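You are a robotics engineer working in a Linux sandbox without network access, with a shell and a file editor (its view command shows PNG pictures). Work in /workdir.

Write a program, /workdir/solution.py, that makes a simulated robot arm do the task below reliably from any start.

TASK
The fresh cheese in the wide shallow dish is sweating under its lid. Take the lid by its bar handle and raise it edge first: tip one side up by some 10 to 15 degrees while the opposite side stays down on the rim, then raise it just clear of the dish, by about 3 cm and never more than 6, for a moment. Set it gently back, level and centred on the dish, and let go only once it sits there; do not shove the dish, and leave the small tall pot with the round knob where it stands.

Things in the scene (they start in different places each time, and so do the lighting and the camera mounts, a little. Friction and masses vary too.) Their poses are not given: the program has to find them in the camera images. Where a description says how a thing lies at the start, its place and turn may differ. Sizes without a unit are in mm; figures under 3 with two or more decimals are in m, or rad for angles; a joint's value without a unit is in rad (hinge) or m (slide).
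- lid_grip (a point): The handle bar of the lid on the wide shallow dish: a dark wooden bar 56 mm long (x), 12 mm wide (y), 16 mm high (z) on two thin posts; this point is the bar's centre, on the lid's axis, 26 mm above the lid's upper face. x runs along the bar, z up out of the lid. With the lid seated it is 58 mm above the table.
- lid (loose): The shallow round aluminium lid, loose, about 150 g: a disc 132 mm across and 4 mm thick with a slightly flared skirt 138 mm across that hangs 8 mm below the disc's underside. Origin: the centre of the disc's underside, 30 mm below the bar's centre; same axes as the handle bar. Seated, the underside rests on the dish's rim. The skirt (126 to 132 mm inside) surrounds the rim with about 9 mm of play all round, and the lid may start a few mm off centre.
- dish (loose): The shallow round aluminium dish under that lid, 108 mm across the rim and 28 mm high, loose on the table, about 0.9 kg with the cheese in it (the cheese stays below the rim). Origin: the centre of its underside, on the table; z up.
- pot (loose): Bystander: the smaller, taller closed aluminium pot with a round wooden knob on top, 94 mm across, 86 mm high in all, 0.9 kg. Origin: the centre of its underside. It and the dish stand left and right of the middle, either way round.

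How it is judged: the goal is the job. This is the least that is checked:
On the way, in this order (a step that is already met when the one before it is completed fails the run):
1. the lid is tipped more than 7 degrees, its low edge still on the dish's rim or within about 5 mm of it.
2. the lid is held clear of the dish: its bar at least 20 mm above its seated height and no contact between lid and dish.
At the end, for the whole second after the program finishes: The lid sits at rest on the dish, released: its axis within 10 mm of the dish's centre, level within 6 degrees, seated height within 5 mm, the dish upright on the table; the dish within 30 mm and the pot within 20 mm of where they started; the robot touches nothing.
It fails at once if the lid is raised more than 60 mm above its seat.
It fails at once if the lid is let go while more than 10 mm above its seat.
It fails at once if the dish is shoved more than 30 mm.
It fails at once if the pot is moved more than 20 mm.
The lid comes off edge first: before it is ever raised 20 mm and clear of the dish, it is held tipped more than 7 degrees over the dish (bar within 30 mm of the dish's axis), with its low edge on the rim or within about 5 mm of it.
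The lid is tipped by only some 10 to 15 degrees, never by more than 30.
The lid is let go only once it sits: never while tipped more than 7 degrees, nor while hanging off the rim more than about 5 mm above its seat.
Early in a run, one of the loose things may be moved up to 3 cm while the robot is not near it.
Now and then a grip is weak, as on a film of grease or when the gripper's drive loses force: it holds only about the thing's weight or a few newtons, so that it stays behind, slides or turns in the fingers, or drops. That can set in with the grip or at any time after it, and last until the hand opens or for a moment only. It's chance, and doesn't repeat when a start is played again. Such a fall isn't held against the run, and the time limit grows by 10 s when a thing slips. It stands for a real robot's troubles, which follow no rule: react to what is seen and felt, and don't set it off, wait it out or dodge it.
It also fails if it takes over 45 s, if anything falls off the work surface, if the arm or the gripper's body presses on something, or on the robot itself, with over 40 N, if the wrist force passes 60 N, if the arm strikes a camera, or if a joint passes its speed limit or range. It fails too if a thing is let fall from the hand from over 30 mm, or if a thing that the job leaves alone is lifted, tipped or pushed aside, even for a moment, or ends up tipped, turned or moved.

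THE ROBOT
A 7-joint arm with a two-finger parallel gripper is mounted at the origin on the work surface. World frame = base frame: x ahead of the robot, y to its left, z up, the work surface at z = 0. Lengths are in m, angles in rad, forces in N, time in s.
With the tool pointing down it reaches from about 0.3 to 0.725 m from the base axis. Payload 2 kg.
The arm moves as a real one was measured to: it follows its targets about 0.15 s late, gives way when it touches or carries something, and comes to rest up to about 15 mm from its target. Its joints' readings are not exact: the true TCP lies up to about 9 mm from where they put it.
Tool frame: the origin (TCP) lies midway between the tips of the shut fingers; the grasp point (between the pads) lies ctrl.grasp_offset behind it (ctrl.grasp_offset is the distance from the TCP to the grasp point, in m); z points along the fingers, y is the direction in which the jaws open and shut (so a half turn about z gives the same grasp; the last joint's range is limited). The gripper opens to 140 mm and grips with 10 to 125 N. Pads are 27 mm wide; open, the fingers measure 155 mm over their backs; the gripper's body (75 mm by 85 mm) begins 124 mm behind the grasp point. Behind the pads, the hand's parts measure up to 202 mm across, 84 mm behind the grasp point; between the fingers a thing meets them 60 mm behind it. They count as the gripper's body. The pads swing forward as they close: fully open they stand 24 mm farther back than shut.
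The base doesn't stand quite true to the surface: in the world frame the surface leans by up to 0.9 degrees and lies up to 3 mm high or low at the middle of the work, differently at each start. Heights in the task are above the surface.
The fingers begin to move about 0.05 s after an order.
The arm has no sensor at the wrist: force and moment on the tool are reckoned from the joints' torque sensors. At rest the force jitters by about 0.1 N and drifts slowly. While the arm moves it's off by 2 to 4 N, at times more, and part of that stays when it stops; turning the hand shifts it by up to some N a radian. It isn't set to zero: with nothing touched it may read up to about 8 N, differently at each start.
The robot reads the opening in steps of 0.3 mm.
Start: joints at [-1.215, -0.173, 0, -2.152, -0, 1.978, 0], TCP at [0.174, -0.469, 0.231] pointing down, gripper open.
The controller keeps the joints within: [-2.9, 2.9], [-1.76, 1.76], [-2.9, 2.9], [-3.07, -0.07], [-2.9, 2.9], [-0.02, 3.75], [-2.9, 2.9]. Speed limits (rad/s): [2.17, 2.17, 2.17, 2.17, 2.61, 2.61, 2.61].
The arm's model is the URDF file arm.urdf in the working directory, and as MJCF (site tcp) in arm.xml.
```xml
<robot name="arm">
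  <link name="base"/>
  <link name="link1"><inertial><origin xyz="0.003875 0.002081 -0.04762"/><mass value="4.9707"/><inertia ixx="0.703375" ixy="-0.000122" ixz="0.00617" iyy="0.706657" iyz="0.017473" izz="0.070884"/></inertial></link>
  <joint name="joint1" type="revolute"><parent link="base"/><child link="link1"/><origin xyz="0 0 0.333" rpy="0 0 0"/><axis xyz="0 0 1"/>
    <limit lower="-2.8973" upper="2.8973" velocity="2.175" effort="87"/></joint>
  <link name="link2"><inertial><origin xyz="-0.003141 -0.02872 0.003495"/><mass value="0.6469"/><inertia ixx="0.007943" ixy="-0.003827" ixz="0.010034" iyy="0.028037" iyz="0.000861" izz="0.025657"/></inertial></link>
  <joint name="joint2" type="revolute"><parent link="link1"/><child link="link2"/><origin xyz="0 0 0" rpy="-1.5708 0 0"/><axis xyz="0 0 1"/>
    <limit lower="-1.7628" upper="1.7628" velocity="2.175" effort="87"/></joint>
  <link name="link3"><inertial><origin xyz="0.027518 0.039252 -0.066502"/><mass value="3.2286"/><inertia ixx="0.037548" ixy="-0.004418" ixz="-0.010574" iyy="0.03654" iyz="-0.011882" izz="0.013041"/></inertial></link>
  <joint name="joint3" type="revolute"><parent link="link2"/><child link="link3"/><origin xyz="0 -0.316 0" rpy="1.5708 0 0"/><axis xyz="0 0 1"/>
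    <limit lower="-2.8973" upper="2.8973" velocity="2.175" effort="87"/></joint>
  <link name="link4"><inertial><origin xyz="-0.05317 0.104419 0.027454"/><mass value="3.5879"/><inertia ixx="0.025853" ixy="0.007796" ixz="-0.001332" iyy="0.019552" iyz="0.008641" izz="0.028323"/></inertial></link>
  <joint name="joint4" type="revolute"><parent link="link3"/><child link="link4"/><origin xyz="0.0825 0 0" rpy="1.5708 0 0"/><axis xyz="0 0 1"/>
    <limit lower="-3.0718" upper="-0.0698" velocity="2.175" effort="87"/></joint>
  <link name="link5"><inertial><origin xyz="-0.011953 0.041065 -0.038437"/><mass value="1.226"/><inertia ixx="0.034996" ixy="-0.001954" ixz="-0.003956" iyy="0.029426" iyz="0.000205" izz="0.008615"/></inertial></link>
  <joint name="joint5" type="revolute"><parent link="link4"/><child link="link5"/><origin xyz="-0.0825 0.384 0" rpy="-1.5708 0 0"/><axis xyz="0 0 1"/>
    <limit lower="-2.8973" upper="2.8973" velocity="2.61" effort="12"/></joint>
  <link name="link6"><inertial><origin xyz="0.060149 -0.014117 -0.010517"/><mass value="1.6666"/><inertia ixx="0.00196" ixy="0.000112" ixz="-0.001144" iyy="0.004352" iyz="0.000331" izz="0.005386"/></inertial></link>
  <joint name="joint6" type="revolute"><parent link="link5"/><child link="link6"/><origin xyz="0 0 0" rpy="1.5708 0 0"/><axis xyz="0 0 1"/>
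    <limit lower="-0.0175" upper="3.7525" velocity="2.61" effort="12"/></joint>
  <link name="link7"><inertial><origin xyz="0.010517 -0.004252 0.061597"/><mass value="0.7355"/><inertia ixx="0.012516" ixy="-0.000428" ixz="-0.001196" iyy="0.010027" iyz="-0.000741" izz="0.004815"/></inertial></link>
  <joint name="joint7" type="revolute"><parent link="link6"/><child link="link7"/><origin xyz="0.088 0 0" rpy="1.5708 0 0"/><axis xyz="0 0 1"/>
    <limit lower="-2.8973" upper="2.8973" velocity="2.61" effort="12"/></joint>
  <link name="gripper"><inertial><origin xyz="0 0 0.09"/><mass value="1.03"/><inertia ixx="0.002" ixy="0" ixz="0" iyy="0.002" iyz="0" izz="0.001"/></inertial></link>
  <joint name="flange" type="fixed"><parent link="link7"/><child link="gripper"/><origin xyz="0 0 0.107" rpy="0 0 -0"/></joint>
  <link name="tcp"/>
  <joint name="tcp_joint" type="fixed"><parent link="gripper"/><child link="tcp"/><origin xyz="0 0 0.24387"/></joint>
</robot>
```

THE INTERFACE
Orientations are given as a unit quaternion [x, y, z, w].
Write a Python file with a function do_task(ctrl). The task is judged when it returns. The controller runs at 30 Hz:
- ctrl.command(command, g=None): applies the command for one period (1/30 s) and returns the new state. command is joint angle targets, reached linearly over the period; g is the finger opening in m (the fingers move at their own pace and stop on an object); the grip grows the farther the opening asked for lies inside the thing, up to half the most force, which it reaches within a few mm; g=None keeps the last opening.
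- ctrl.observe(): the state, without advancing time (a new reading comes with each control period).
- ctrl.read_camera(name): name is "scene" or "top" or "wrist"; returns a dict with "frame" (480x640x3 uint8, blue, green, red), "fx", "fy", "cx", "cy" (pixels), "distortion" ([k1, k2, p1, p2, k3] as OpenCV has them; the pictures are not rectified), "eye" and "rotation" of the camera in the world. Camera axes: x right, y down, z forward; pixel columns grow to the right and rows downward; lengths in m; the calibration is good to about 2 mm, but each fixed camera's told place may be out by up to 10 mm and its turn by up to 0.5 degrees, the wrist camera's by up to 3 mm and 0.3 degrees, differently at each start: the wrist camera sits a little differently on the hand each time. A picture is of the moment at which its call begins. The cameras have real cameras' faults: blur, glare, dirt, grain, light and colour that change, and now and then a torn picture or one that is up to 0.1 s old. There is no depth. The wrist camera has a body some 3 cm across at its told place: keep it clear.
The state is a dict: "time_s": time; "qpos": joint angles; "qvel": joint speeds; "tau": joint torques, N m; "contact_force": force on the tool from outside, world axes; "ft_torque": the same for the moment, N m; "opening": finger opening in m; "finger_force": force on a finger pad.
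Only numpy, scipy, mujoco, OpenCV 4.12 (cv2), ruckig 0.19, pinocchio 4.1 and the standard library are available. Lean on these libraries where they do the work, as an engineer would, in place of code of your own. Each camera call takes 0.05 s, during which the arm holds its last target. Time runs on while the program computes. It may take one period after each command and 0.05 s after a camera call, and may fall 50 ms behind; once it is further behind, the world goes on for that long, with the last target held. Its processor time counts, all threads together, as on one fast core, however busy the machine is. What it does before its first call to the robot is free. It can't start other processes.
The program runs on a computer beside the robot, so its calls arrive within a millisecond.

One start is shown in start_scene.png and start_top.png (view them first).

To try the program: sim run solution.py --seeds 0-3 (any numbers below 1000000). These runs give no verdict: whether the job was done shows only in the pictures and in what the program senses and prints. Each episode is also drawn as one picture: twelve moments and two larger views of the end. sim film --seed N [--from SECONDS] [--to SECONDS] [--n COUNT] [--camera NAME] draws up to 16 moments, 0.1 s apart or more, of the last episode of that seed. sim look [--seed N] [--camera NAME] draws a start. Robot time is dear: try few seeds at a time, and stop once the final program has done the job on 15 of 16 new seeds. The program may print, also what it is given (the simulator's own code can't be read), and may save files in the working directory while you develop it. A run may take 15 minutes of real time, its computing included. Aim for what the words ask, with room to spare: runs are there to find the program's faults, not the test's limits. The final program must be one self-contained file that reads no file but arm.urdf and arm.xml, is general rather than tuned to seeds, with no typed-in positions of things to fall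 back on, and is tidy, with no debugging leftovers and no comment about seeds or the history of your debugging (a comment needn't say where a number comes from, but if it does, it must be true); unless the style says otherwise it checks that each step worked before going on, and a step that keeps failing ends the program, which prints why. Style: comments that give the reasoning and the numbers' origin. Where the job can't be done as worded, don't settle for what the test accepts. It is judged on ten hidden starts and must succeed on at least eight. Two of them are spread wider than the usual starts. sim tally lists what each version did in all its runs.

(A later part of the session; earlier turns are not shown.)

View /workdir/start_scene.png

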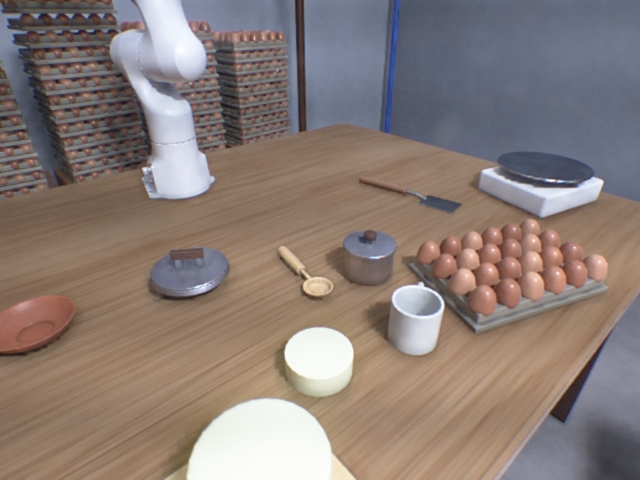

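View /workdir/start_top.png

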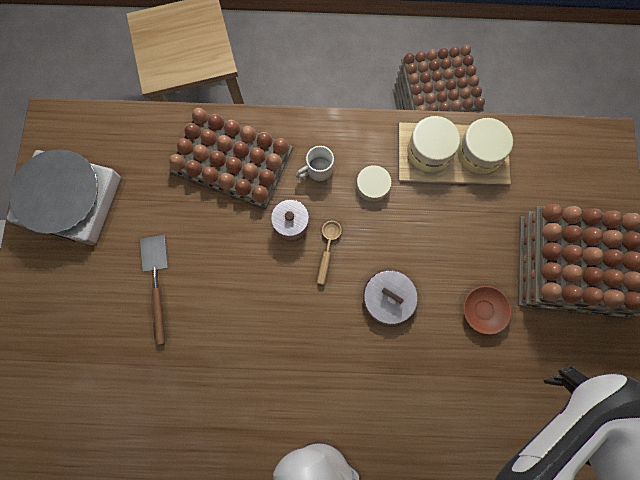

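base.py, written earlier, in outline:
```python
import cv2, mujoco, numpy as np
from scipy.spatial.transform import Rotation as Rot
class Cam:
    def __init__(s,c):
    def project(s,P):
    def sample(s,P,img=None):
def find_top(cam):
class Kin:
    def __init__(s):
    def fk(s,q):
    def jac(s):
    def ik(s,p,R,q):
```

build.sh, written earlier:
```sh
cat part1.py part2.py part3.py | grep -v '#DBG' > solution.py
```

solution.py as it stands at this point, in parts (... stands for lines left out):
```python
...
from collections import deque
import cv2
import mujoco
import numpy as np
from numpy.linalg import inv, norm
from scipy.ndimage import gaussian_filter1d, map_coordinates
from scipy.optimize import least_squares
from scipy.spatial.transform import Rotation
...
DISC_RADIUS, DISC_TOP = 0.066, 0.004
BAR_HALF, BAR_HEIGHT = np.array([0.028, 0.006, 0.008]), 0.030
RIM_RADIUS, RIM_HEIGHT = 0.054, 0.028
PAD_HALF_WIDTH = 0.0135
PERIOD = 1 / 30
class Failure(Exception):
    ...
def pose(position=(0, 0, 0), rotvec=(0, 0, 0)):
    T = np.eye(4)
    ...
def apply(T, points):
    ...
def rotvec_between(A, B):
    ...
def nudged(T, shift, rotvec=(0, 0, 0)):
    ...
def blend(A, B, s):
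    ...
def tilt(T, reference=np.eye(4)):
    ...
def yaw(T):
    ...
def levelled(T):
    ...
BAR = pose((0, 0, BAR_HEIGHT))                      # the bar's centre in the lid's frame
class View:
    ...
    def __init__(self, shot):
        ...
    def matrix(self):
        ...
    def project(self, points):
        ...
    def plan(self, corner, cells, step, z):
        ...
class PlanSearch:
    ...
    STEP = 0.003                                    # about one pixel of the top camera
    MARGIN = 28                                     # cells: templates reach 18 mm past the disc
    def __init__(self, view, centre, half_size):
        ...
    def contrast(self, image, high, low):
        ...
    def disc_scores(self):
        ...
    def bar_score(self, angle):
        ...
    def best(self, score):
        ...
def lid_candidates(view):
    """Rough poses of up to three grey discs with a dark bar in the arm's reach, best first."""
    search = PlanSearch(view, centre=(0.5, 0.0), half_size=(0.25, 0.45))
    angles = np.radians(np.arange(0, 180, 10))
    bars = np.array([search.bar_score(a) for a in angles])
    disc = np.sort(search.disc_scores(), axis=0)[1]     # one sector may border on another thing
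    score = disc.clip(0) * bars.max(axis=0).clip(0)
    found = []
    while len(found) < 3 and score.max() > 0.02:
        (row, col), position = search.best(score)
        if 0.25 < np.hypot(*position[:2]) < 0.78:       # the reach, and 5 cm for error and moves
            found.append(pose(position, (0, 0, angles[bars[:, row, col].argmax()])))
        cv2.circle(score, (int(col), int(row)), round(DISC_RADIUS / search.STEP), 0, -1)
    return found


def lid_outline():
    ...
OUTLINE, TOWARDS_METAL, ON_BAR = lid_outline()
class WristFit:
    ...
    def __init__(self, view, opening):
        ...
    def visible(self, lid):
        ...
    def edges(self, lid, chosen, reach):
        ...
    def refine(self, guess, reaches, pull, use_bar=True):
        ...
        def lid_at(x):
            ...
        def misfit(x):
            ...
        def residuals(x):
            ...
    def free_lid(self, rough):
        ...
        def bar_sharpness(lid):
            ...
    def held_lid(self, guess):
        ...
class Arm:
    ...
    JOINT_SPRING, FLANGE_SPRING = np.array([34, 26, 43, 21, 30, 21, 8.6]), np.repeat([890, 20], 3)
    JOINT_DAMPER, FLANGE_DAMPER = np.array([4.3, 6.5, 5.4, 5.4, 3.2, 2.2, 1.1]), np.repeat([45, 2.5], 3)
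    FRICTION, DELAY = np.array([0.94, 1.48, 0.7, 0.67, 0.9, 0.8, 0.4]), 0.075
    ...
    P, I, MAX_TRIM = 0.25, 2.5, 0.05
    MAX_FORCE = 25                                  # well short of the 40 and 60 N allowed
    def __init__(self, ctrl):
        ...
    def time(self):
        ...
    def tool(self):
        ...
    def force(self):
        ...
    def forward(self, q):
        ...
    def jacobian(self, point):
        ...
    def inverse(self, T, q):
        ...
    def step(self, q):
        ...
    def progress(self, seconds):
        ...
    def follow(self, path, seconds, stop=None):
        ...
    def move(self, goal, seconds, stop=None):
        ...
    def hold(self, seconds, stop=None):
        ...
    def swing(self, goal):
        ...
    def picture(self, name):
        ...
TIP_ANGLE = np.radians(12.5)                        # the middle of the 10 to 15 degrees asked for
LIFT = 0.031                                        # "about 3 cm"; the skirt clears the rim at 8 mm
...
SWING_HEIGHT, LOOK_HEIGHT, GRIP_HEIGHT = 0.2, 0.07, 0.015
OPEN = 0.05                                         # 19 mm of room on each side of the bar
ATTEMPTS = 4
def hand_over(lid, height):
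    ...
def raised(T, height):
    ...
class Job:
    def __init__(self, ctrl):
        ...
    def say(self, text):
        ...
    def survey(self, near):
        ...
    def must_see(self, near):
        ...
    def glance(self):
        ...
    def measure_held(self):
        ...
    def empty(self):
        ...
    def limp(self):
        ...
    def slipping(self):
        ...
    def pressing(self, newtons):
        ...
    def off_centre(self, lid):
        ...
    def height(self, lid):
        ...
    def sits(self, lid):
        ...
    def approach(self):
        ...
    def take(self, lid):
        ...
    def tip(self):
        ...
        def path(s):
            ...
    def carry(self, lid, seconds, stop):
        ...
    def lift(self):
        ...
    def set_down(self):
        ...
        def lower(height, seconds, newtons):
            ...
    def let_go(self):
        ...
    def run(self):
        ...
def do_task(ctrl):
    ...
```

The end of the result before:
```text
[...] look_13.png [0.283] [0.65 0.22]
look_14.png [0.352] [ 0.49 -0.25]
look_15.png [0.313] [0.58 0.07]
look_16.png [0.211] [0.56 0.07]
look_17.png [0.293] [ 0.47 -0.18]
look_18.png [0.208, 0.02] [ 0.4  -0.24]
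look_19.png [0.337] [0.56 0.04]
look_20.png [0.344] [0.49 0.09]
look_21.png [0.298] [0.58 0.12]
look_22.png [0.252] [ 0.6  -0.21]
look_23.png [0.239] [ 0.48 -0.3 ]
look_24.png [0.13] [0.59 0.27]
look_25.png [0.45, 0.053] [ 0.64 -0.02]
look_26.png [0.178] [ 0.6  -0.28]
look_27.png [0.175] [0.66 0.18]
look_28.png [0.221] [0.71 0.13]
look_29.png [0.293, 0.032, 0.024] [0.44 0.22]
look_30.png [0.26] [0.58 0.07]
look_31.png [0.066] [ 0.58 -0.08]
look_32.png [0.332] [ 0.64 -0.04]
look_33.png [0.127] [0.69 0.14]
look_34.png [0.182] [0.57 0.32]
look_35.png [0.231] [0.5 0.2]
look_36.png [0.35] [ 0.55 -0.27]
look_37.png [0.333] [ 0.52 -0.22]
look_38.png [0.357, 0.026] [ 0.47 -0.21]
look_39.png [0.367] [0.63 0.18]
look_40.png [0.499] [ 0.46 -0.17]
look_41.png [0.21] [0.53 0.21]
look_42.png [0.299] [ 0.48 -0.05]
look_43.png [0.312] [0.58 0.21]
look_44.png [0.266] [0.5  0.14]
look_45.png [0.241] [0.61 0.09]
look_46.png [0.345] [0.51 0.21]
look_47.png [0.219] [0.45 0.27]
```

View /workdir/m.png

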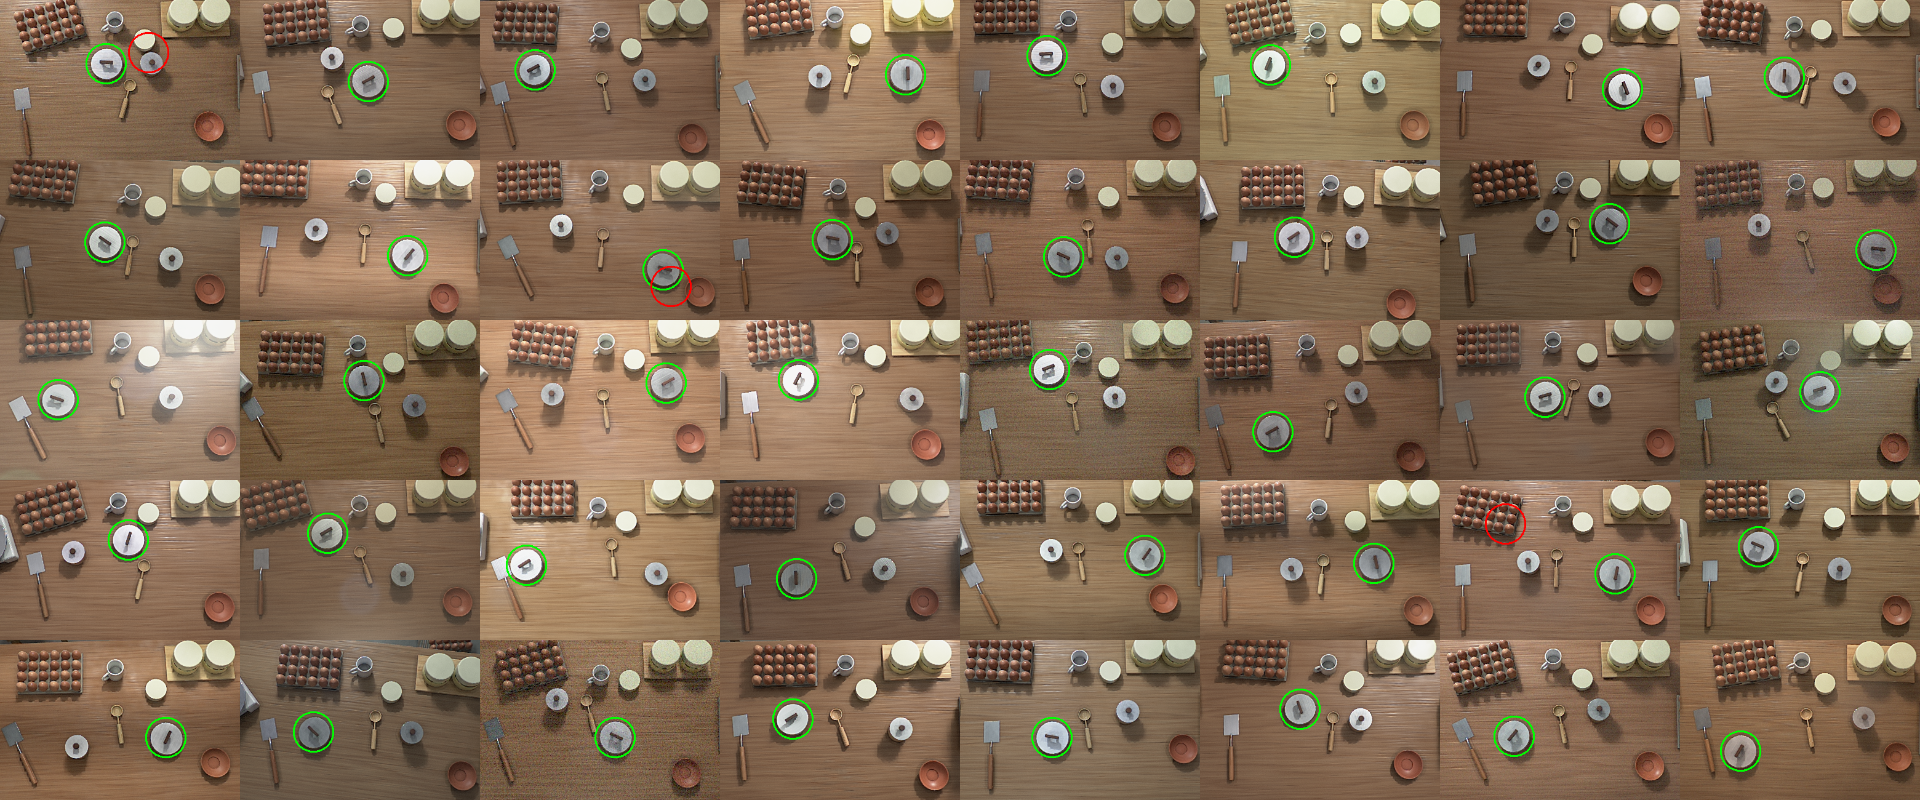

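```bash
cd /workdir; sed -i 's/score.max() > 0.02/score.max() > 0.01/; s/half_size=(0.25, 0.45)/half_size=(0.27, 0.45)/' part1.py
cat > devtail.py <<'E'
def do_task(ctrl):
    r=Rec(ctrl); job=Job(r); G=[]; g0=job.glance
    def gl():
        s=g0(); G.append((job.arm.time,None if s is None else np.r_[((s-job.held)@BAR)[:3,3]*1000,np.degrees(rotvec_between(job.held,s))],job.arm.state['opening'],job.arm.state['finger_force'])); return s
    job.glance=gl
    #INJ
    try: job.run(); job.say('done')
    except Failure as e: job.say(f'stopped {e}')
    np.set_printoptions(precision=1,suppress=True,linewidth=200)
    ok=[g[1] for g in G if g[1] is not None]
    if ok: print('glances',len(G),'blind',len(G)-len(ok),'first',ok[0],'max',np.abs(ok[1:]).max(0),'ff',np.array([g[3] for g in G])[::3].round(0))
    pickle.dump(dict(log=r.log,pics=r.pics,G=G,seat=job.seat,mount=job.mount),open(f'd/r_{job.seat[0,3]:.3f}_{job.seat[1,3]:.3f}.pkl','wb'))
E
echo 'cat solution.py rec.py devtail.py > dev.py' >> build.sh; sh build.sh; sim run dev.py --seeds 0,104,123,125 || sim run dev.py --seeds 0-3
```

```text
seed 0: ran (19.07 s, 0.24 s of it while the program computed)
  peaks (forces smoothed over 0.04 s; joint_speed as a share of its limit): {'wrist_N': 6.0, 'joint_speed': 0.46}
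  printed:
      4.3 s  lid found at [0.563 0.185 0.034]
      9.8 s  tipped 11.9 degrees, low edge -0.7 mm from the rim
     12.9 s  held 30.5 mm above its seat
     17.8 s  let go 1.8 mm from where it first sat, +0.9 mm in height, 0.1 degrees from level
     17.8 s  done
    glances 20 blind 0 first [ 0.2  0.8 -0.7 -0.2  0.1 -0.5] max [0.1 0.2 0.5 0.5 0.1 0.6] ff [61. 61. 61. 61. 61. 61. 61.]
seed 104: ran (38.83 s, 0.33 s of it while the program computed)
  peaks (forces smoothed over 0.04 s; joint_speed as a share of its limit): {'wrist_N': 27.04, 'joint_speed': 0.39}
  printed:
      4.7 s  lid found at [0.649 0.143 0.028]
     10.2 s  tipped 12.9 degrees, low edge +1.4 mm from the rim
     13.2 s  held 30.0 mm above its seat
     15.6 s  the lid doesn't sit yet
     18.0 s  the lid doesn't sit yet
     22.9 s  let go 10.6 mm from where it first sat, +0.3 mm in height, 0.5 degrees from level
     30.2 s  the lid doesn't sit yet
     32.5 s  the lid doesn't sit yet
     37.5 s  let go 10.7 mm from where it first sat, +0.2 mm in height, 0.7 degrees from level
     37.5 s  done
    glances 36 blind 0 first [-1.5  2.4 -1.9 -0.   3.2  0.1] max [1.6 2.8 1.9 0.3 3.3 0.3] ff [61. 61. 61. 61. 61. 61. 61. 62. 63. 61. 62. 63.]
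seed 123: ran (19.47 s, 0.34 s of it while the program computed)
  peaks (forces smoothed over 0.04 s; joint_speed as a share of its limit): {'wrist_N': 4.76, 'joint_speed': 0.39}
  printed:
      4.6 s  lid found at [ 0.583 -0.077  0.03 ]
     10.1 s  tipped 12.4 degrees, low edge -0.9 mm from the rim
     13.1 s  held 30.1 mm above its seat
     18.1 s  let go 1.1 mm from where it first sat, -0.6 mm in height, 1.3 degrees from level
     18.1 s  done
    glances 20 blind 0 first [ 0.1  1.6 -0.5 -0.1  0.   0.2] max [1.9 0.3 0.7 0.5 3.4 0.4] ff [62. 62. 62. 62. 61. 61. 61.]
seed 125: ran (22.5 s, 0.27 s of it while the program computed)
  peaks (forces smoothed over 0.04 s; joint_speed as a share of its limit): {'wrist_N': 24.84, 'joint_speed': 0.38}
  printed:
      5.2 s  lid found at [0.651 0.158 0.028]
     10.7 s  tipped 13.3 degrees, low edge -1.2 mm from the rim
     13.8 s  held 30.6 mm above its seat
     16.2 s  the lid doesn't sit yet
     18.7 s  the lid doesn't sit yet
     21.2 s  stopped the hand pressed hard on something
    glances 25 blind 0 first [-1.7 -0.1 -0.8 -0.   3.6 -0.1] max [0.1 0.3 0.2 0.9 0.3 0.5] ff [62. 62. 62. 62. 61. 61. 61. 62. 63.]
seed 0 drawn, picture: /workdir/pics/film_18_0.png
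seed 104 drawn, picture: /workdir/pics/film_18_104.png
seed 123 drawn, picture: /workdir/pics/film_18_123.png
seed 125 drawn, picture: /workdir/pics/film_18_125.png
4 run
```

View /workdir/pics/film_18_104.png

```bash
cd /workdir; ls d; cat > lg.py <<'E'
import sys,pickle,numpy as np
from base import *
np.set_printoptions(precision=1,suppress=True,linewidth=200)
K=Kin(); D=pickle.load(open(sys.argv[1],'rb')); a,b,n=map(float,sys.argv[2:5]); S=D['seat'][:3,3]
for q,g,s in D['log'][::int(n)]:
    if a<s['time_s']<b:
        p,R=K.fk(s['qpos']); print(round(s['time_s'],2),(p-S)*1000,np.degrees(R[:2,2]),'cmd',(K.fk(q)[0]-S)*1000,'F',s['contact_force'],round(s['opening']*1000,1),round(s['finger_force']))
for g in D['G']:
    if a<g[0]<b: print(g)
E
python lg.py d/r_0.649* 5 19 6;  python lg.py d/r_0.65[01]* 12 22 6
```

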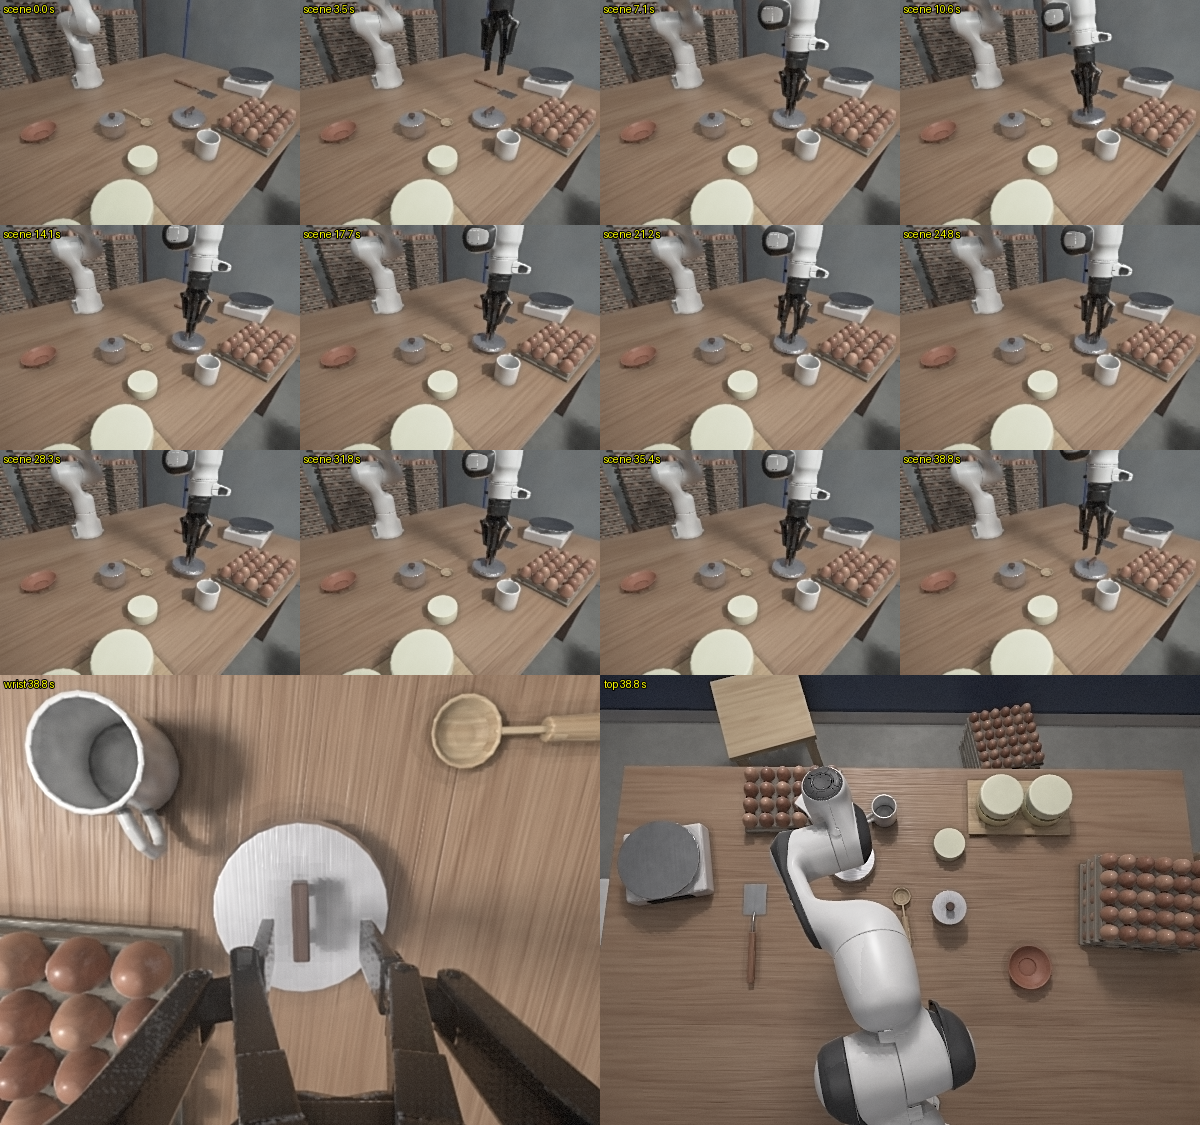

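```text
p0_1799213253.574.pkl
p0_1799213253.847.pkl
p0_1799213254.052.pkl
p0_1799213255.076.pkl
p1_0.407_-0.125.pkl
p1_0.560_0.223.pkl
p1_0.566_0.193.pkl
p1_0.584_-0.242.pkl
p2_0.406_-0.123.pkl
p2_0.559_0.222.pkl
p2_0.583_-0.243.pkl
p3.pkl
r_0.563_0.186.pkl
r_0.584_-0.076.pkl
r_0.649_0.144.pkl
r_0.650_0.159.pkl
5.08 [ 0.8 -3.2 67.3] [-0. -0.] cmd [ 7.8 -6.9 57.5] F [-1.7 -0.4  2.6] 50.1 0
5.28 [-1.2 -4.2 55. ] [ 0.1 -0.2] cmd [ 9.  -5.6 40.2] F [-3.3 -0.5  3.4] 50.1 0
5.48 [-0.6 -3.2 36.2] [ 0.1 -0.1] cmd [ 9.6 -4.1 24.8] F [-1.7  0.2  3.2] 50.1 0
5.68 [ 0.4 -1.4 21.5] [0. 0.] cmd [ 9.  -3.7 16.3] F [-2.4 -0.8  3.3] 50.1 0
5.88 [ 0.6 -1.  15.7] [ 0. -0.] cmd [ 8.  -3.1 14.4] F [-1.  -0.1  2.1] 50.1 0
6.08 [ 0.5 -1.  15.4] [-0. -0.] cmd [ 0.8 -1.9 17.6] F [-1.   1.1  2. ] 50.1 0
6.28 [ 0.5 -1.1 15.3] [-0. -0.] cmd [ 0.7 -1.9 17.3] F [-1.2  1.4  1.6] 50.1 0
6.53 [ 0.5 -1.  15.4] [-0. -0.] cmd [ 0.6 -1.9 17.1] F [-1.3  1.6  2.2] 39.4 0
6.73 [ 0.5 -1.  15.3] [-0. -0.] cmd [ 0.5 -1.9 16.8] F [-1.4  1.7  2.4] 21.9 0
6.93 [ 0.6 -1.  15.5] [ 0. -0.] cmd [ 0.4 -2.  16.5] F [-3.4  1.9  5.5] 9.4 61
7.13 [ 0.6 -1.1 15.5] [ 0. -0.] cmd [ 0.2 -2.  16.2] F [-3.7  1.4  4.7] 9.4 61
7.33 [ 0.6 -1.  15.5] [ 0. -0.] cmd [ 0.  -2.  15.9] F [-3.8  1.4  4.6] 9.4 61
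7.63 [ 0.5 -1.  15.5] [ 0. -0.] cmd [ 1.  -3.6 17.3] F [-3.4  0.4  4.4] 9.4 61
7.83 [ 0.6 -0.8 15.6] [0.5 0. ] cmd [ 0.9 -5.4 17.9] F [-3.4  0.3  3.1] 9.4 61
8.08 [ 0.3 -0.8 16.5] [1.6 0.2] cmd [ 0.6 -7.3 19.7] F [-1.7 -1.   4.1] 9.4 61
8.33 [-0.3 -0.7 18.3] [3.7 0.3] cmd [-0.4 -7.8 22.1] F [-1.8 -0.5  3.5] 9.4 61
8.53 [-1.2 -0.7 19.8] [5.6 0.5] cmd [-1.  -7.7 24.3] F [-1.4  0.4  3.1] 9.4 61
8.78 [-2.7 -1.2 21.9] [8.  0.6] cmd [-2.  -7.3 26.4] F [-3.  -0.8  4. ] 9.4 61
8.98 [-3.7 -1.3 23.3] [9.8 0.6] cmd [-2.3 -6.9 27.5] F [-2.5 -0.2  3.6] 9.4 61
9.23 [-4.8 -1.8 24.6] [11.3  0.7] cmd [-2.4 -6.4 28. ] F [-1.1 -1.4  5.1] 9.4 61
9.43 [-5.  -1.7 25.1] [12.   0.7] cmd [-2.2 -6.  27.9] F [-2.5 -0.7  4.9] 9.4 61
9.68 [-5.1 -1.6 25.3] [12.2  0.8] cmd [-3.4 -2.7 24.9] F [-3.3 -1.4  4.9] 9.4 61
9.88 [-5.1 -1.6 25.3] [12.2  0.8] cmd [-3.1 -2.6 24.8] F [-3.1 -1.7  4.8] 9.4 61
10.18 [-5.1 -1.7 25.3] [12.2  0.8] cmd [-2.9 -2.6 24.7] F [-3.2 -1.6  4.9] 9.4 61
10.43 [-5.1 -1.7 25.3] [12.2  0.8] cmd [-3.7  0.2 22.2] F [-3.1 -1.5  4. ] 9.4 61
10.63 [-5.  -1.5 25.2] [11.7  0.7] cmd [-3.2 -0.1 23.5] F [-1.6 -1.1  2.2] 9.4 61
10.88 [-4.5 -1.6 24.7] [10.3  0.2] cmd [-2.9  0.1 28. ] F [-2.  -1.7 -0.9] 9.4 61
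11.08 [-3.8 -1.6 28.9] [ 8.6 -0.6] cmd [-2.5  0.6 32.7] F [-3.1  1.4 -1.5] 9.4 61
11.33 [-3.2 -1.1 34.8] [ 6.3 -1.6] cmd [-2.2  0.7 36.6] F [-2.  -1.8 -1.6] 9.4 61
11.53 [-2.6 -1.3 37.4] [ 4.2 -2.5] cmd [-1.4  1.2 40.4] F [-1.7  1.6 -1. ] 9.4 61
11.78 [-1.2 -0.5 40.6] [ 2.3 -3.3] cmd [-1.1  0.4 43.8] F [-4.6  1.1 -0.6] 9.4 61
11.98 [-0.8 -0.7 42.9] [ 1.2 -3.8] cmd [-0.6 -0.8 45.4] F [-3.7  0.1 -0.5] 9.4 61
12.23 [-0.7 -0.5 43.7] [ 0.6 -4. ] cmd [-0.7 -1.7 46.2] F [-2.9 -0.6 -2.1] 9.4 61
12.48 [-0.7 -0.6 43.8] [ 0.6 -4. ] cmd [-0.2 -1.2 47.5] F [-2.7 -1.  -1.7] 9.4 61
12.68 [-0.8 -0.6 43.7] [ 0.6 -4. ] cmd [-0.6 -1.2 47.6] F [-2.7 -0.7 -1.6] 9.4 61
12.93 [-0.8 -0.6 43.8] [ 0.6 -4. ] cmd [-1.1 -1.2 47.8] F [-2.5 -0.6 -1.6] 9.4 61
13.13 [-0.8 -0.6 43.8] [ 0.6 -4. ] cmd [-1.6 -1.2 48. ] F [-2.3 -0.5 -1.6] 9.4 61
13.43 [-0.7 -0.6 43.8] [ 0.6 -4. ] cmd [ 4.  -0.7 44.9] F [-2.5 -0.6 -1.6] 9.4 61
13.63 [-1.4 -0.7 43.2] [ 0.5 -4. ] cmd [ 5.  -3.1 40.3] F [-2.8 -0.6 -1.3] 9.4 61
13.83 [-3.6 -1.3 38.4] [ 0.2 -4.1] cmd [ 6.3 -2.7 32.2] F [-0.7 -0.2  0.8] 9.4 61
14.03 [-3.1 -0.5 29.3] [ 0.2 -3.9] cmd [ 7.  -2.6 24.9] F [-2.7 -0.5  1.7] 9.4 61
14.23 [-2.2 -0.2 22. ] [ 0.2 -3.8] cmd [ 6.8 -2.8 21.2] F [-3.9  1.3  2.2] 9.4 61
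14.43 [-1.9 -0.2 19.9] [ 0.1 -3.8] cmd [ 4.5 -0.2 21.4] F [-2.9 -0.8  0.8] 9.4 61
14.68 [-2.  -0.1 19.9] [ 0.1 -3.8] cmd [ 2.9 -0.5 22. ] F [-2.7 -0.8  1.2] 9.4 61
14.88 [-2.  -0.1 19.8] [ 0.2 -3.8] cmd [ 5.7 -1.8 18.9] F [-3.1 -1.2  1.3] 9.4 61
15.08 [-1.6  0.4 19.2] [ 0.3 -3.7] cmd [ 6.3 -3.2 15.9] F [-3.  -1.   3.9] 9.4 61
15.28 [-1.   0.5 18.8] [ 0.4 -3.7] cmd [ 5.8 -3.8 11.6] F [-3.3 -0.4  7.8] 9.4 61
15.48 [-0.8  0.4 18.4] [ 0.5 -3.7] cmd [-1.5 -3.1 11.8] F [-3.1 -0.8 10.3] 9.4 62
15.78 [-0.9  0.4 18.4] [ 0.5 -3.7] cmd [-5.6 -6.1 11.5] F [-3.2 -0.9 10.9] 9.4 62
15.98 [-1.   0.3 18.3] [ 0.5 -3.7] cmd [-7.3 -9.1 11.7] F [-2.9 -0.5 11.7] 9.4 62
16.18 [-1.   0.3 18.2] [ 0.5 -3.7] cmd [ -7.4 -10.3  12.2] F [-3.8 -0.1 12.8] 9.4 62
16.38 [-1.1  0.4 18.3] [ 0.5 -3.7] cmd [ -7.9 -10.7  13.5] F [-4.  -0.6 12.6] 9.4 62
16.58 [-1.1  0.4 18.5] [ 0.5 -3.9] cmd [ -8.6 -10.   14.5] F [-4.2 -0.9 11. ] 9.4 62
16.78 [-1.1  0.5 18.5] [ 0.5 -3.8] cmd [-4.9 -6.7 12.5] F [-3.9 -0.9 10.6] 9.4 62
17.03 [-1.1  0.5 18.5] [ 0.5 -3.8] cmd [-1.5 -6.3 11.1] F [-3.7 -1.  10.7] 9.4 62
17.23 [-1.   0.4 18.5] [ 0.5 -3.9] cmd [ 2.1 -7.9  8.9] F [-4.1  0.1 10.8] 9.4 62
17.43 [-0.8  0.3 18.5] [ 0.6 -4.2] cmd [ 2.  -9.3  6.2] F [-5.3  0.5 13.7] 9.4 62
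17.63 [-0.8  0.1 18.3] [ 0.7 -4.3] cmd [ 1.4 -9.8  2.1] F [-5.2  0.8 17.2] 9.4 63
17.83 [-1.  -0.  18.1] [ 0.6 -4.3] cmd [-7.  -8.7  1.5] F [-4.9  1.6 18.5] 9.4 63
18.13 [-1.1 -0.1 18. ] [ 0.6 -4.3] cmd [ -9.2 -10.   -0.3] F [-4.3  1.3 19.6] 9.4 63
18.33 [-1.3 -0.4 17.7] [ 0.6 -4.3] cmd [-13.  -12.6   0.5] F [-2.5  2.5 18.2] 9.4 63
18.53 [-1.4 -0.4 17.7] [ 0.6 -4.3] cmd [-13.  -13.1   0.9] F [-3.3  2.5 18.7] 9.4 63
18.73 [-1.5 -0.7 17.6] [ 0.6 -4.3] cmd [-13.2 -13.3   2.5] F [-2.9  2.2 18.6] 9.4 63
18.93 [-1.5 -0.7 17.6] [ 0.6 -4.3] cmd [-13.5 -13.3   4.3] F [-3.   2.6 18.4] 9.4 63
(7.3833, array([-1.5,  2.4, -1.9, -0. ,  3.2,  0.1]), 0.00939, 61.281023025512695)
(7.4667, array([ 0. ,  0. ,  0.1,  0.1, -0.1,  0.1]), 0.00939, 61.281527280807495)
(7.8833, array([-0. ,  0. ,  0. ,  0.3,  0.1,  0.1]), 0.00939, 61.27776503562927)
(8.3, array([-0.1,  0. , -0.2,  0.3,  0.2,  0.2]), 0.00939, 61.2934935092926)
(8.7167, array([-0. , -0.1, -0.2,  0.2,  0.2,  0.2]), 0.00939, 61.30765199661255)
(9.1333, array([-0. , -0.2, -0.4,  0.1,  0.3,  0.2]), 0.00939, 61.31559133529663)
(9.55, array([-0.1, -0.2, -0.4,  0.2,  0.3,  0.3]), 0.00939, 61.36978626251221)
(9.9667, array([-0. , -0.2, -0.3,  0.2,  0.3,  0.3]), 0.00939, 61.37188911437988)
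(10.15, array([-0.1, -0.2, -0.4,  0.2,  0.3,  0.3]), 0.00939, 61.39444828033447)
(10.3667, array([ 0. ,  0.1,  0. ,  0.1, -0. ,  0.2]), 0.00939, 61.33879065513611)
(10.7833, array([ 0. ,  0. ,  0.1, -0.2, -0.1,  0.1]), 0.00939, 60.86393594741821)
(11.2, array([ 0.1,  0.1,  0.5, -0.2, -0.2,  0.1]), 0.00939, 60.86138963699341)
(11.6167, array([ 0.1,  0.2,  0.6,  0. , -0.2,  0.1]), 0.00939, 60.86201190948486)
(12.0333, array([ 0.1,  0.2,  0.7, -0. , -0.2,  0.1]), 0.00939, 60.86396098136902)
(12.45, array([ 0. ,  0.2,  0.5, -0. , -0.1, -0. ]), 0.00939, 60.863850116729736)
(12.8667, array([ 0.1,  0.2,  0.7, -0. , -0.2,  0. ]), 0.00939, 60.86386799812317)
(13.25, array([ 0.1,  0.2,  0.6, -0.1, -0.2,  0.1]), 0.00939, 60.86388945579529)
(13.3, array([-0. , -0.1, -0.1, -0.1,  0.1,  0.1]), 0.00939, 60.86431860923767)
(14.55, array([-0. ,  0.1, -0.1,  0.2, -0.1,  0.1]), 0.00939, 60.86243033409119)
(15.5667, array([0.1, 0.1, 0.1, 0.2, 0.3, 0. ]), 0.00939, 61.82080864906311)
(15.6167, array([-0. , -0. , -0.1, -0.1,  0.1, -0.1]), 0.00939, 61.82398796081543)
(16.9, array([ 0. , -0.1,  0. , -0.1,  0. ,  0. ]), 0.00939, 61.94676876068115)
(17.9833, array([ 0.1,  0.1,  0.1,  0.2,  0.3, -0. ]), 0.00939, 62.93436884880066)
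(18.0333, array([ 0. , -0. ,  0.1, -0. , -0.1, -0.1]), 0.00939, 62.953916788101196)
12.2 [ 1.1 -2.2 40. ] [0.7 4.6] cmd [ 1.7  2.9 42.5] F [-2.5  2.4 -2. ] 9.4 61
12.4 [ 1.6 -1.8 41.9] [-0.9  4.3] cmd [ 2.1  2.5 45. ] F [-1.9  1.6 -0.8] 9.4 61
12.65 [ 2.5 -1.6 44.1] [-2.   4.2] cmd [ 2.1  2.1 46.4] F [-1.3  2.5 -0.9] 9.4 61
12.85 [ 2.4 -1.7 44.4] [-2.3  4.1] cmd [ 2.2 -1.1 47.1] F [-1.7  2.4 -1.5] 9.4 61
13.1 [ 2.4 -1.7 44.4] [-2.3  4.1] cmd [ 3.5 -1.5 47.5] F [-1.5  2.  -1.8] 9.4 61
13.3 [ 2.4 -1.7 44.4] [-2.3  4.1] cmd [ 3.  -1.5 47.6] F [-1.8  1.6 -1.9] 9.4 61
13.55 [ 2.4 -1.7 44.4] [-2.3  4.1] cmd [ 2.5 -1.6 47.8] F [-2.1  1.9 -1.6] 9.4 61
13.75 [ 2.4 -1.7 44.4] [-2.3  4.1] cmd [ 2.  -1.7 47.9] F [-2.1  2.1 -1.7] 9.4 61
14.05 [ 2.4 -1.7 44.4] [-2.3  4.1] cmd [10.2 -2.2 42.8] F [-2.1  2.2 -1.7] 9.4 61
14.25 [ 1.8 -1.9 42.8] [-2.4  4.1] cmd [10.7 -2.2 36.6] F [-3.1  1.9 -0.5] 9.4 61
14.45 [-0.6 -2.7 35.2] [-2.9  3.9] cmd [12.1 -1.7 28.5] F [-1.6  2.7  0.2] 9.4 61
14.65 [-0.5 -2.  26.3] [-3.1  3.9] cmd [13.3 -1.4 22.4] F [-3.2  0.1  0.4] 9.4 61
14.85 [ 0.6 -1.9 21.1] [-3.1  3.8] cmd [13.  -1.5 19.7] F [-2.5  2.9 -0.4] 9.4 61
15.05 [ 0.8 -2.  19.8] [-3.1  3.8] cmd [ 4.4 -0.9 23.1] F [-4.3  1.4  1. ] 9.4 61
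15.3 [ 0.8 -1.9 19.8] [-3.1  3.8] cmd [ 9.9 -0.5 20.2] F [-4.4  1.   0.6] 9.4 61
15.5 [ 1.6 -1.7 19.9] [-2.9  3.9] cmd [11.6 -1.7 16.9] F [-4.3  1.4  0.3] 9.4 61
15.7 [ 2.1 -1.7 18.5] [-2.9  3.9] cmd [11.5 -2.  13.4] F [-3.6  0.1  2.9] 9.4 62
15.9 [ 2.7 -1.7 18.1] [-2.7  3.7] cmd [10.7 -2.   9. ] F [-2.7  2.   6. ] 9.4 62
16.1 [ 2.7 -1.7 17.7] [-2.7  3.7] cmd [ 2.7 -1.   9.6] F [-3.2  2.4  9.9] 9.4 62
16.4 [ 2.7 -1.7 17.6] [-2.7  3.7] cmd [-0.5 -0.8  7.8] F [-2.7  2.4  9.9] 9.4 62
16.6 [ 2.6 -1.7 17.6] [-2.7  3.7] cmd [-5.7  0.2  9.1] F [-2.4  2.5 10.1] 9.4 63
16.8 [ 2.5 -1.8 17.6] [-2.8  3.7] cmd [-6.6  0.4  9.5] F [-1.6  2.4 10.3] 9.4 63
17.0 [ 2.4 -1.9 17.7] [-2.8  3.9] cmd [-7.1  0.6 11. ] F [-0.6  2.3 11.4] 9.4 63
17.2 [ 2.4 -1.9 17.8] [-2.9  4. ] cmd [-7.3  0.6 12.6] F [-0.3  2.8 10.5] 9.4 63
17.4 [ 2.4 -1.9 17.9] [-2.9  4.1] cmd [-4.8 -0.1 11.4] F [-0.8  2.1  9.9] 9.4 62
17.65 [ 2.4 -1.9 17.9] [-2.9  4.1] cmd [ 0.4 -0.1  9.4] F [-0.6  2.1  9.9] 9.4 62
17.85 [ 2.4 -1.8 17.9] [-2.9  4.1] cmd [ 5.5 -0.1  6.3] F [-0.7  2.   9.9] 9.4 62
18.05 [ 2.4 -1.9 17.8] [-2.9  4.1] cmd [ 5.7 -0.7  3.9] F [-1.1  2.  11.1] 9.4 63
18.25 [ 2.3 -1.8 17.6] [-2.9  4.1] cmd [ 5.3 -0.6  0.3] F [-1.8  2.1 13.8] 9.4 63
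18.45 [ 2.3 -1.7 17.3] [-2.9  4. ] cmd [ 4.5 -0.4 -3.9] F [-2.9  1.1 17. ] 9.4 63
18.65 [ 2.2 -1.7 17.1] [-2.9  4. ] cmd [-4.1 -0.  -2.7] F [-4.   1.8 18.8] 9.4 63
18.95 [ 2.1 -1.7 17.1] [-2.9  4. ] cmd [-9.9  0.4 -2.3] F [-2.8  2.9 18.9] 9.4 63
19.15 [ 1.8 -2.  17.1] [-3.  4.] cmd [-12.1   1.6  -1.4] F [-0.6  2.3 17.1] 9.4 63
19.35 [ 1.7 -2.1 17.2] [-3.1  4. ] cmd [-12.4   2.2  -0.3] F [-0.7  3.1 17.7] 9.4 63
19.55 [ 1.7 -2.2 17.4] [-3.3  4.1] cmd [-12.5   2.5   1.5] F [-0.8  3.6 16.4] 9.4 63
19.75 [ 1.8 -2.2 17.6] [-3.4  4.2] cmd [-12.2   2.5   2.8] F [-0.3  2.8 15.6] 9.4 63
19.95 [ 1.8 -2.2 17.6] [-3.4  4.2] cmd [-6.7  1.7  0.2] F [-0.8  2.9 16. ] 9.4 63
20.2 [ 1.8 -2.2 17.6] [-3.4  4.2] cmd [-1.4  2.3 -2. ] F [-1.   3.  16.4] 9.4 63
20.4 [ 1.9 -2.  17.5] [-3.4  4.2] cmd [ 1.1  1.4 -4.5] F [-2.9  1.9 17.9] 9.4 63
20.6 [ 1.9 -1.9 17.3] [-3.4  4.2] cmd [ 0.8  1.3 -7.1] F [-3.   1.2 19.2] 9.4 64
20.8 [ 1.7 -1.7 16.9] [-3.4  4.1] cmd [  0.4   1.5 -10.8] F [-2.1  0.3 20.7] 9.4 64
21.0 [ 1.1 -1.1 15.6] [-3.5  4.1] cmd [  0.1   1.7 -14.4] F [-1.8  1.  22.2] 9.4 64
21.2 [ 0.3 -0.1 13.7] [-3.7  4.1] cmd [ -6.9   1.8 -11.5] F [-2.9  1.2 26.1] 9.4 65
(12.1667, array([ 0.1,  0.2,  0.2,  0.5, -0.1, -0. ]), 0.00939, 61.429678201675415)
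(12.5833, array([ 0. ,  0.2,  0.1,  0.5,  0. , -0. ]), 0.00939, 61.42719268798828)
(13.0, array([ 0.1,  0.2,  0.1,  0.6, -0. , -0. ]), 0.00939, 61.425637006759644)
(13.4167, array([ 0.1,  0.2,  0.1,  0.6, -0.1, -0. ]), 0.00939, 61.42622709274292)
(13.8, array([ 0.1,  0.2,  0.1,  0.6, -0. , -0. ]), 0.00939, 61.42645239830017)
(13.85, array([-0. ,  0. ,  0. ,  0. ,  0.1,  0.1]), 0.00939, 61.42623424530029)
(15.1, array([ 0. , -0.1, -0.1, -0.1, -0.1,  0. ]), 0.00939, 61.423412561416626)
(16.25, array([ 0.1, -0. , -0. , -0. ,  0.3, -0.1]), 0.00939, 62.47257113456726)
(16.3, array([-0. ,  0. , -0. ,  0.1,  0.1,  0.1]), 0.00939, 62.48531699180603)
(17.55, array([0. , 0. , 0.1, 0.1, 0.1, 0.1]), 0.00939, 62.42714166641235)
(18.7333, array([ 0.1,  0. , -0.1,  0. ,  0.2,  0. ]), 0.00939, 63.49269390106201)
(18.7833, array([-0. ,  0. ,  0. ,  0. ,  0. ,  0.1]), 0.00939, 63.49239706993103)
(20.0333, array([-0. , -0. , -0.1,  0.1, -0.1,  0. ]), 0.00939, 63.1312358379364)
```

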